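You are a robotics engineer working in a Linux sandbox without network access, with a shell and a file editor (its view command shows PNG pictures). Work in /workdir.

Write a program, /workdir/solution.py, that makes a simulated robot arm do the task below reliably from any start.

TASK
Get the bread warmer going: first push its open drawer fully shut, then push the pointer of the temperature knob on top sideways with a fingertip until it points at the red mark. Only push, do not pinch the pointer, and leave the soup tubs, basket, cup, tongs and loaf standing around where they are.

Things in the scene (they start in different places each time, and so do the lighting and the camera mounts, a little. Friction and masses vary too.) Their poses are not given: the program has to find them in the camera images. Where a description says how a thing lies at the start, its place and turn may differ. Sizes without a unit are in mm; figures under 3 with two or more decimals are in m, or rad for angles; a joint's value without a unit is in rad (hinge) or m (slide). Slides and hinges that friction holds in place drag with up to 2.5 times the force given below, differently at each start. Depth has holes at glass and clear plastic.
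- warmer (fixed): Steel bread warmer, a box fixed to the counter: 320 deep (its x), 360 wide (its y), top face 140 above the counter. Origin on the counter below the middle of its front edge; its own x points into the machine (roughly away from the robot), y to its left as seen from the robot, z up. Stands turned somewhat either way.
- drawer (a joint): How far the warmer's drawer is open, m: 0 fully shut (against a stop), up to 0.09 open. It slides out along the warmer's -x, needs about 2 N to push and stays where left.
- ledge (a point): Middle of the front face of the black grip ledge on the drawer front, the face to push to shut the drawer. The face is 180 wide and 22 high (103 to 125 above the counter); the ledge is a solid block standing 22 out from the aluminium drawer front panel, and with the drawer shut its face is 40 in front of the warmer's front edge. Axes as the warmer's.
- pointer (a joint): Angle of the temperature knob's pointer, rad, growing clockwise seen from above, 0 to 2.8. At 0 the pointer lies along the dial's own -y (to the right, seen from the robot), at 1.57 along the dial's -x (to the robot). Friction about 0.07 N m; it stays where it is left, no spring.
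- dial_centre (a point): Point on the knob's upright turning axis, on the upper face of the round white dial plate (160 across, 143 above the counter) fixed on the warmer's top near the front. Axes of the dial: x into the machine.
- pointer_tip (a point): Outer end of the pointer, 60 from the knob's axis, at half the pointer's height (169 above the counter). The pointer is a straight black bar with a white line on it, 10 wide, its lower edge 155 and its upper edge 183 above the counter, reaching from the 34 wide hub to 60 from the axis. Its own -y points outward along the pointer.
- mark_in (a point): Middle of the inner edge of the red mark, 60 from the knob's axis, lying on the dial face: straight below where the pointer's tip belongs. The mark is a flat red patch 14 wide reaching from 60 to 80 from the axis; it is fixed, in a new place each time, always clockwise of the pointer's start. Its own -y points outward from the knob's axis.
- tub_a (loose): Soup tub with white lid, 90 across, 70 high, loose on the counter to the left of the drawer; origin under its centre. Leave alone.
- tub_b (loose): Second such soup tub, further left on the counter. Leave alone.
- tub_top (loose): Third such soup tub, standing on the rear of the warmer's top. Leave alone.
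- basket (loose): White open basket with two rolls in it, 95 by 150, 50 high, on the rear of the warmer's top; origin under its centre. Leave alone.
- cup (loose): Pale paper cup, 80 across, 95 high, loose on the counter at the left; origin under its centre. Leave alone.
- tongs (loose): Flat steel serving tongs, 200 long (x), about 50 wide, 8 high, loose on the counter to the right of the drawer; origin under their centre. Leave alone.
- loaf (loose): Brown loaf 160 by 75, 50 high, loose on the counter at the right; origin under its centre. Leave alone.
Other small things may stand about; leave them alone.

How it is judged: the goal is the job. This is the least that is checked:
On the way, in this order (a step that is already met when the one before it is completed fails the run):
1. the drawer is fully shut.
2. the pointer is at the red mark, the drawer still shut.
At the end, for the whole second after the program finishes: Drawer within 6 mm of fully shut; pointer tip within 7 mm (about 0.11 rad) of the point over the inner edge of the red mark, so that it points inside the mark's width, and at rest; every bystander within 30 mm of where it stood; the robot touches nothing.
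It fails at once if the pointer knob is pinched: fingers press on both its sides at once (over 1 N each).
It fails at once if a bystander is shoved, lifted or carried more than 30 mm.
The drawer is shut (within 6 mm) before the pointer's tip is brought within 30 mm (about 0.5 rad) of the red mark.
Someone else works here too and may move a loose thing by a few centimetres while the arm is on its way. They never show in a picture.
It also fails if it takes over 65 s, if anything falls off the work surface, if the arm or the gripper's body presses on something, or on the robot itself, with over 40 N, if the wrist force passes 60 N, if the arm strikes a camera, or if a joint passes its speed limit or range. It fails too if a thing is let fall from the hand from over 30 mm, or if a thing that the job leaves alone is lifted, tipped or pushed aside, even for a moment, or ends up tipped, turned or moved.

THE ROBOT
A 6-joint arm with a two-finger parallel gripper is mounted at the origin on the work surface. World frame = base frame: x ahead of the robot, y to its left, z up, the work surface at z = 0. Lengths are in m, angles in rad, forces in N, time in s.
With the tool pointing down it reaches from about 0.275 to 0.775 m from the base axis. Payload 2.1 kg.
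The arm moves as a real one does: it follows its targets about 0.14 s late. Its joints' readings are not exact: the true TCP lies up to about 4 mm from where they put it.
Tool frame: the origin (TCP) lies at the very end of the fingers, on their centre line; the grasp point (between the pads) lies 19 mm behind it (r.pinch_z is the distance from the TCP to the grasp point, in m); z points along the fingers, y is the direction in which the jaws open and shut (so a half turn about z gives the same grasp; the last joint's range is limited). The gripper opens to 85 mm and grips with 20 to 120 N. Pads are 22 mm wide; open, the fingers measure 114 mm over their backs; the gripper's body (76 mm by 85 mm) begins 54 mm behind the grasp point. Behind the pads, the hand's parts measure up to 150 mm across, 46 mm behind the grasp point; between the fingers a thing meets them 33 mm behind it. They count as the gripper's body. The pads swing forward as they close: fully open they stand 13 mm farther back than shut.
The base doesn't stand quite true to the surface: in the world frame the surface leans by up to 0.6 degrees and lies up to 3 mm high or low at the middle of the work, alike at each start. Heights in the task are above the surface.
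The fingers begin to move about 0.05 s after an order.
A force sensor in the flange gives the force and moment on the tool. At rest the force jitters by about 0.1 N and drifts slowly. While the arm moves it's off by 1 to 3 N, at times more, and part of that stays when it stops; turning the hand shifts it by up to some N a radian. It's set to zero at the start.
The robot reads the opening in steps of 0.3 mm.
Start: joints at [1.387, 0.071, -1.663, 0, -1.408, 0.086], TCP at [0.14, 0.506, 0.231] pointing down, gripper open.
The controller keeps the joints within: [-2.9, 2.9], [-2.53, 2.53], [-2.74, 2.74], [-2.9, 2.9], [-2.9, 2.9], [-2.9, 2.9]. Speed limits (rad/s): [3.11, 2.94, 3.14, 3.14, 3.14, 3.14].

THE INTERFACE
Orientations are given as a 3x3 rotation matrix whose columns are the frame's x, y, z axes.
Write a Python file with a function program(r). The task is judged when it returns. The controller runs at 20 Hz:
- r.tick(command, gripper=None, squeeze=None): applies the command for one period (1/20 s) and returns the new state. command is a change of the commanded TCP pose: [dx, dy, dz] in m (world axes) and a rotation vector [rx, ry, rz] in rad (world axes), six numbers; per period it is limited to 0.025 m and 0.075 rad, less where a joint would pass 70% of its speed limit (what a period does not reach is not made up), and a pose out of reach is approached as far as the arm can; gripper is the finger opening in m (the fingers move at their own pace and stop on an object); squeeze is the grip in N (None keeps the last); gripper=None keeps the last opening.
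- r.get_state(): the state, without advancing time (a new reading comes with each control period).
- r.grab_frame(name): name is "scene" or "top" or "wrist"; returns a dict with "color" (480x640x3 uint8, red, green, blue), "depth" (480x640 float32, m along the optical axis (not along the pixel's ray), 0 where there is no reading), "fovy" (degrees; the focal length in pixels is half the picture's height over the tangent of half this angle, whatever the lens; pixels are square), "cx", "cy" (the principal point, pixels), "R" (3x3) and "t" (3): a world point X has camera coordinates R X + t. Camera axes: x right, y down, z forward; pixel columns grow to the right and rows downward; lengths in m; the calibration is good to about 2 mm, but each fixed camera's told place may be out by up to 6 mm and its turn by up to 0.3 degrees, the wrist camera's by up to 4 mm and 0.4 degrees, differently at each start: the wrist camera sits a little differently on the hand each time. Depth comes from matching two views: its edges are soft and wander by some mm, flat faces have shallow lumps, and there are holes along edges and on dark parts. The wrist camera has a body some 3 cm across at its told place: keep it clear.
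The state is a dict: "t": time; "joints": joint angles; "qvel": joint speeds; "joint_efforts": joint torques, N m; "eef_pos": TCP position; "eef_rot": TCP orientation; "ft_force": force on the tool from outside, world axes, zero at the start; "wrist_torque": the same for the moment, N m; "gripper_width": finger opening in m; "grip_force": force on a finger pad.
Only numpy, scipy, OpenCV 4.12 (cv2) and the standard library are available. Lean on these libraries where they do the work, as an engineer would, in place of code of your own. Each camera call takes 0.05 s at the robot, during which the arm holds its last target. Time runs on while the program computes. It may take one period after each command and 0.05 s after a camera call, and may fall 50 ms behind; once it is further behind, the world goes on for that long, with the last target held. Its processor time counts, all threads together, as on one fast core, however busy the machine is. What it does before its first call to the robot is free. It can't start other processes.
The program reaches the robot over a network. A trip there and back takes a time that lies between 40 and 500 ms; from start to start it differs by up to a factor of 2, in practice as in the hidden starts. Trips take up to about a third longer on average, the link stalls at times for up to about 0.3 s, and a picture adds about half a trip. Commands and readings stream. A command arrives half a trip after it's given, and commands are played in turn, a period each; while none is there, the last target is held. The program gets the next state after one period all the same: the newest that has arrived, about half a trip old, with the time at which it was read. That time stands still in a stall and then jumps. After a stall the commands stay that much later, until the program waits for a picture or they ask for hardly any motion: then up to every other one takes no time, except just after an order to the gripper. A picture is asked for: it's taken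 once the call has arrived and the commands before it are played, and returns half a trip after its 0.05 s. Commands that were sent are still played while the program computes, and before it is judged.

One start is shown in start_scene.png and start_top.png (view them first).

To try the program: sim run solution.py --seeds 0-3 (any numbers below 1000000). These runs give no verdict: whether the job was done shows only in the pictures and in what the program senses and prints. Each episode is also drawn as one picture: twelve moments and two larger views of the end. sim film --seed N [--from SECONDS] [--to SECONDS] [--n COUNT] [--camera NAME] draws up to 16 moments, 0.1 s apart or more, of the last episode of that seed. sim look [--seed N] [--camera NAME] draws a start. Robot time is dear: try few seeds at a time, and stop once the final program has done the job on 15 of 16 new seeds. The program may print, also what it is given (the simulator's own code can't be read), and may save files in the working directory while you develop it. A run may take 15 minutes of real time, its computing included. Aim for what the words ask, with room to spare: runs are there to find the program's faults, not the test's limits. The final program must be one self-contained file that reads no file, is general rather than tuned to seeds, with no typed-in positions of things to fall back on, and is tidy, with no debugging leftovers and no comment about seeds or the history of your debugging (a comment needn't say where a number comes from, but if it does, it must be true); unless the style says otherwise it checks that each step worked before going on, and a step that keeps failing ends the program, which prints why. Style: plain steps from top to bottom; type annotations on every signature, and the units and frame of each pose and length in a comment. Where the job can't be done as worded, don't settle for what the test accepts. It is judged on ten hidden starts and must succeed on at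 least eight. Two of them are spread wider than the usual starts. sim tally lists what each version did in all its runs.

View /workdir/start_scene.png

View /workdir/start_top.png

```bash
cd /workdir; ls -la; sim --help; sim run --help; nproc; python3 -V
```

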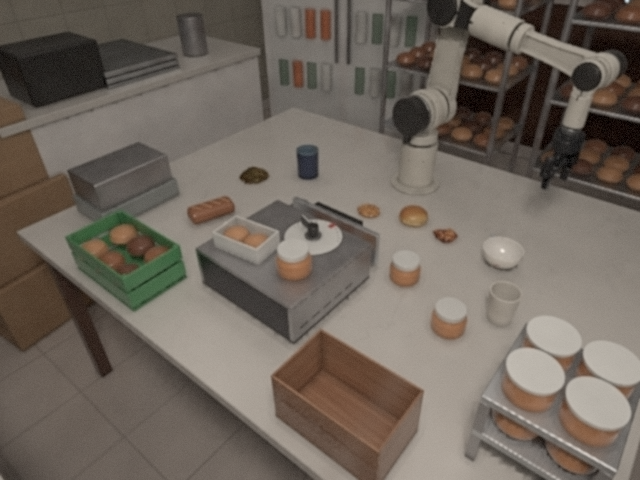

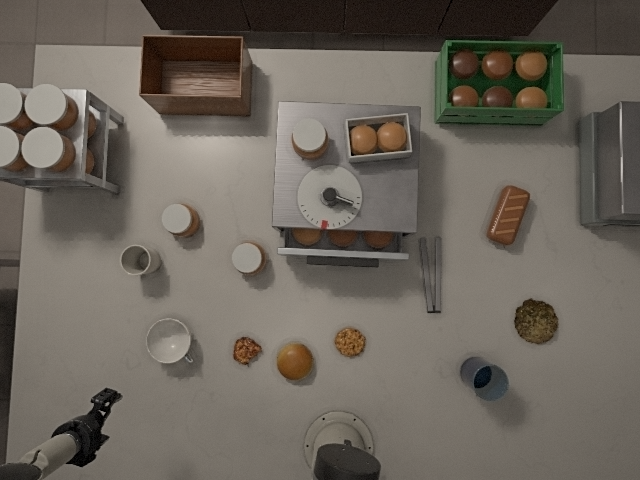

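```text
total 808
drwxr-xr-x  3 agent agent   4096 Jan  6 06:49 .
drwxr-xr-x 23 root  root    4096 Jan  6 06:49 ..
drwxr-xr-x  2 agent agent   4096 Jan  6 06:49 pics
-rw-r--r--  1 agent agent 421552 Jan  1  1970 start_scene.png
-rw-r--r--  1 agent agent 389249 Jan  1  1970 start_top.png
usage: sim [-h] {run,look,film,tally} ...

positional arguments:
  {run,look,film,tally}

options:
  -h, --help            show this help message and exit
usage: sim run [-h] [--seeds SEEDS] [--film] program

positional arguments:
  program

options:
  -h, --help     show this help message and exit
  --seeds SEEDS
  --film
4
Python 3.13.15
```

```bash
cd /workdir; mkdir -p data; sim look --help; sim film --help; cat > cap.py <<'E'
import pickle, time, os, numpy as np
def program(r):
    s=r.get_state(); print(s, r.pinch_z, [a for a in dir(r) if not a.startswith('_')])
    d={n:r.grab_frame(n) for n in ("top","scene","wrist")}
    d['s']=s
    print(r.get_state()['t'])
    for n in ("top","scene","wrist"):
        f=d[n]; print(n,f['fovy'],f['cx'],f['cy'],-f['R'].T@f['t'],f['R'])
    k=len([x for x in os.listdir('data') if x.startswith('cap')])
    pickle.dump(d,open(f'data/cap{k}.pkl','wb'))
E
sim run cap.py --seeds 0-3; ls data pics
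```

```text
usage: sim look [-h] [--seed SEED] [--camera CAMERA]

options:
  -h, --help       show this help message and exit
  --seed SEED
  --camera CAMERA
usage: sim film [-h] [--seed SEED] [--from START] [--to STOP] [--n N]
                [--camera CAMERA]

options:
  -h, --help       show this help message and exit
  --seed SEED
  --from START
  --to STOP
  --n N
  --camera CAMERA
seed 0: ran (1.68 s)
  peaks (forces smoothed over 0.04 s; joint_speed as a share of its limit): {'wrist_N': 0.02, 'joint_speed': 0.0}
  printed:
    {'t': 0.0, 'joints': array([ 1.38750023e+00,  7.09519585e-02, -1.66374187e+00,  7.15085822e-05,
           -1.40770469e+00,  8.64939773e-02]), 'qvel': array([ 0.00049441, -0.00023229, -0.00051065, -0.00028995, -0.0012894 ,
            0.00024954]), 'joint_efforts': array([-1.15743790e-01, -2.44697290e+01,  2.13165042e+01, -8.19495593e-01,
           -2.50641460e-02,  1.09916972e-02]), 'eef_pos': array([0.13985593, 0.50581655, 0.23086596]), 'eef_rot': array([[ 2.66540240e-01,  9.63823767e-01, -2.16264671e-04],
           [ 9.63823452e-01, -2.66540327e-01, -7.79508827e-04],
           [-8.08952390e-04, -6.70492599e-07, -9.99999673e-01]]), 'ft_force': array([0., 0., 0.]), 'wrist_torque': array([-5.25705618e-05, -7.39684600e-04,  4.47442907e-04]), 'grip_force': 0.0, 'gripper_width': 0.085398} 0.0187 ['IKError', 'get_state', 'grab_frame', 'pinch_z', 'tick']
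    0.3583
    top 55.585490781739225 323.33843114576894 239.61972846406317 [0.47544802 0.02402905 1.26950888] [[ 0.01106909 -0.9999048  -0.00823858]
     [-0.99687076 -0.01038984 -0.07836284]
     [ 0.07826979  0.00908021 -0.99689086]]
    scene 53.42399722058542 327.7852571358553 226.10025856894862 [1.46044359 0.69735343 0.94978076] [[-0.6032735   0.79735018  0.01714001]
     [ 0.4695717   0.37248413 -0.80047361]
     [-0.64464215 -0.47485605 -0.59912288]]
    wrist 58.1374364057665 323.69137447231935 240.23218452271652 [0.15233513 0.58367361 0.37359394] [[ 9.63671110e-01 -2.67091363e-01 -4.42129841e-04]
     [-2.54226494e-01 -9.17759446e-01  3.05100784e-01]
     [-8.18955531e-02 -2.93904410e-01 -9.52319965e-01]]
seed 1: ran (1.64 s)
  peaks (forces smoothed over 0.04 s; joint_speed as a share of its limit): {'wrist_N': 0.02, 'joint_speed': 0.0}
  printed:
    {'t': 0.0, 'joints': array([ 1.38750294e+00,  7.09544375e-02, -1.66374564e+00,  6.88160653e-05,
           -1.40770393e+00,  8.65011321e-02]), 'qvel': array([-8.10334485e-05,  1.73356704e-04, -3.87914607e-04,  2.17473867e-05,
            3.11874125e-04,  9.75608936e-04]), 'joint_efforts': array([-1.09808383e-01, -2.45056204e+01,  2.13300508e+01, -8.15430854e-01,
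            5.18136577e-03,  2.55318204e-02]), 'eef_pos': array([0.13985515, 0.50581539, 0.23086292]), 'eef_rot': array([[ 2.66544106e-01,  9.63822698e-01, -2.14650423e-04],
           [ 9.63822378e-01, -2.66544193e-01, -7.85388976e-04],
           [-8.14189546e-04,  2.45592195e-06, -9.99999669e-01]]), 'ft_force': array([0., 0., 0.]), 'wrist_torque': array([0.00857337, 0.00571525, 0.00323054]), 'grip_force': 0.0, 'gripper_width': 0.085398} 0.0187 ['IKError', 'get_state', 'grab_frame', 'pinch_z', 'tick']
    0.325
    top 55.585490781739225 323.33843114576894 239.61972846406317 [0.47470249 0.04483924 1.25155502] [[ 0.01442417 -0.99973897  0.01771817]
     [-0.99658018 -0.01581598 -0.08110368]
     [ 0.08136274 -0.01648772 -0.99654817]]
    scene 53.42399722058542 327.7852571358553 226.10025856894862 [1.4445977  0.71809732 0.95046557] [[-0.61997092  0.78458751 -0.00764823]
     [ 0.48305125  0.37398325 -0.79170576]
     [-0.61830214 -0.49452904 -0.61085472]]
    wrist 58.1374364057665 323.69137447231935 240.23218452271652 [0.15233576 0.58367334 0.37359424] [[ 9.63671207e-01 -2.67091014e-01 -4.42234055e-04]
     [-2.54226131e-01 -9.17759550e-01  3.05100775e-01]
     [-8.18955398e-02 -2.93904405e-01 -9.52319968e-01]]
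seed 2: ran (1.72 s)
  peaks (forces smoothed over 0.04 s; joint_speed as a share of its limit): {'wrist_N': 0.02, 'joint_speed': 0.0}
  printed:
    {'t': 0.0, 'joints': array([ 1.38750658e+00,  7.09545301e-02, -1.66374390e+00,  7.12563350e-05,
           -1.40770687e+00,  8.65033023e-02]), 'qvel': array([-1.84803420e-04, -3.46185481e-04,  8.51840541e-04,  3.56615677e-04,
           -9.13327439e-05, -3.62336016e-04]), 'joint_efforts': array([-1.15645464e-01, -2.45297470e+01,  2.13154345e+01, -8.20041234e-01,
           -2.25805838e-02, -1.96724980e-02]), 'eef_pos': array([0.1398525 , 0.50581577, 0.23086361]), 'eef_rot': array([[ 2.66543070e-01,  9.63822984e-01, -2.17251326e-04],
           [ 9.63822663e-01, -2.66543159e-01, -7.86224952e-04],
           [-8.15688534e-04,  1.71061385e-07, -9.99999667e-01]]), 'ft_force': array([0., 0., 0.]), 'wrist_torque': array([-0.00013161,  0.00124552,  0.00093924]), 'grip_force': 0.0, 'gripper_width': 0.085398} 0.0187 ['IKError', 'get_state', 'grab_frame', 'pinch_z', 'tick']
    0.3917
    top 55.585490781739225 323.33843114576894 239.61972846406317 [0.47252811 0.01617204 1.2526005 ] [[ 2.16825056e-03 -9.99266864e-01 -3.82234526e-02]
     [-9.97232857e-01  6.79710231e-04 -7.43381988e-02]
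     [ 7.43096797e-02  3.82788666e-02 -9.96500276e-01]]
    scene 53.42399722058542 327.7852571358553 226.10025856894862 [1.43293382 0.72363088 0.94466242] [[-0.63003715  0.77613989  0.02569168]
     [ 0.45071044  0.39240837 -0.80179534]
     [-0.63238698 -0.49358134 -0.5970462 ]]
    wrist 58.1374364057665 323.69137447231935 240.23218452271652 [0.15233559 0.58367351 0.37359395] [[ 9.63671108e-01 -2.67091369e-01 -4.42143792e-04]
     [-2.54226477e-01 -9.17759382e-01  3.05100990e-01]
     [-8.18956227e-02 -2.93904605e-01 -9.52319899e-01]]
seed 3: ran (1.69 s)
  peaks (forces smoothed over 0.04 s; joint_speed as a share of its limit): {'wrist_N': 0.02, 'joint_speed': 0.0}
  printed:
    {'t': 0.0, 'joints': array([ 1.38750395e+00,  7.09540434e-02, -1.66374661e+00,  7.09489325e-05,
           -1.40770029e+00,  8.64997069e-02]), 'qvel': array([-0.00032184,  0.00044244,  0.00041374,  0.00052226, -0.00075994,
           -0.00016692]), 'joint_efforts': array([-1.38553718e-01, -2.45702820e+01,  2.13092683e+01, -7.89334150e-01,
           -9.66470589e-03, -3.88164620e-03]), 'eef_pos': array([0.13985411, 0.50581644, 0.23086254]), 'eef_rot': array([[ 2.66542086e-01,  9.63823256e-01, -2.16158823e-04],
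           [ 9.63822939e-01, -2.66542174e-01, -7.81984297e-04],
           [-8.11310094e-04,  9.28940311e-08, -9.99999671e-01]]), 'ft_force': array([0., 0., 0.]), 'wrist_torque': array([-0.00674933,  0.00105713,  0.00514519]), 'grip_force': 0.0, 'gripper_width': 0.085398} 0.0187 ['IKError', 'get_state', 'grab_frame', 'pinch_z', 'tick']
    0.3667
    top 55.585490781739225 323.33843114576894 239.61972846406317 [0.50162447 0.01241266 1.28531438] [[ 0.0148858  -0.99980498 -0.01297735]
     [-0.99917085 -0.01438197 -0.0380889 ]
     [ 0.03789483  0.01353357 -0.99919008]]
    scene 53.42399722058542 327.7852571358553 226.10025856894862 [1.44994473 0.72341609 0.945243  ] [[-0.62842517  0.77785082  0.00546908]
     [ 0.45205353  0.37091742 -0.81121383]
     [-0.63303192 -0.50731487 -0.58472405]]
    wrist 58.1374364057665 323.69137447231935 240.23218452271652 [0.1523351  0.58367339 0.37359414] [[ 9.63671148e-01 -2.67091226e-01 -4.42127291e-04]
     [-2.54226351e-01 -9.17759439e-01  3.05100926e-01]
     [-8.18955469e-02 -2.93904560e-01 -9.52319920e-01]]
4 run
data:
cap0.pkl
cap1.pkl
cap2.pkl
cap3.pkl

pics:
```

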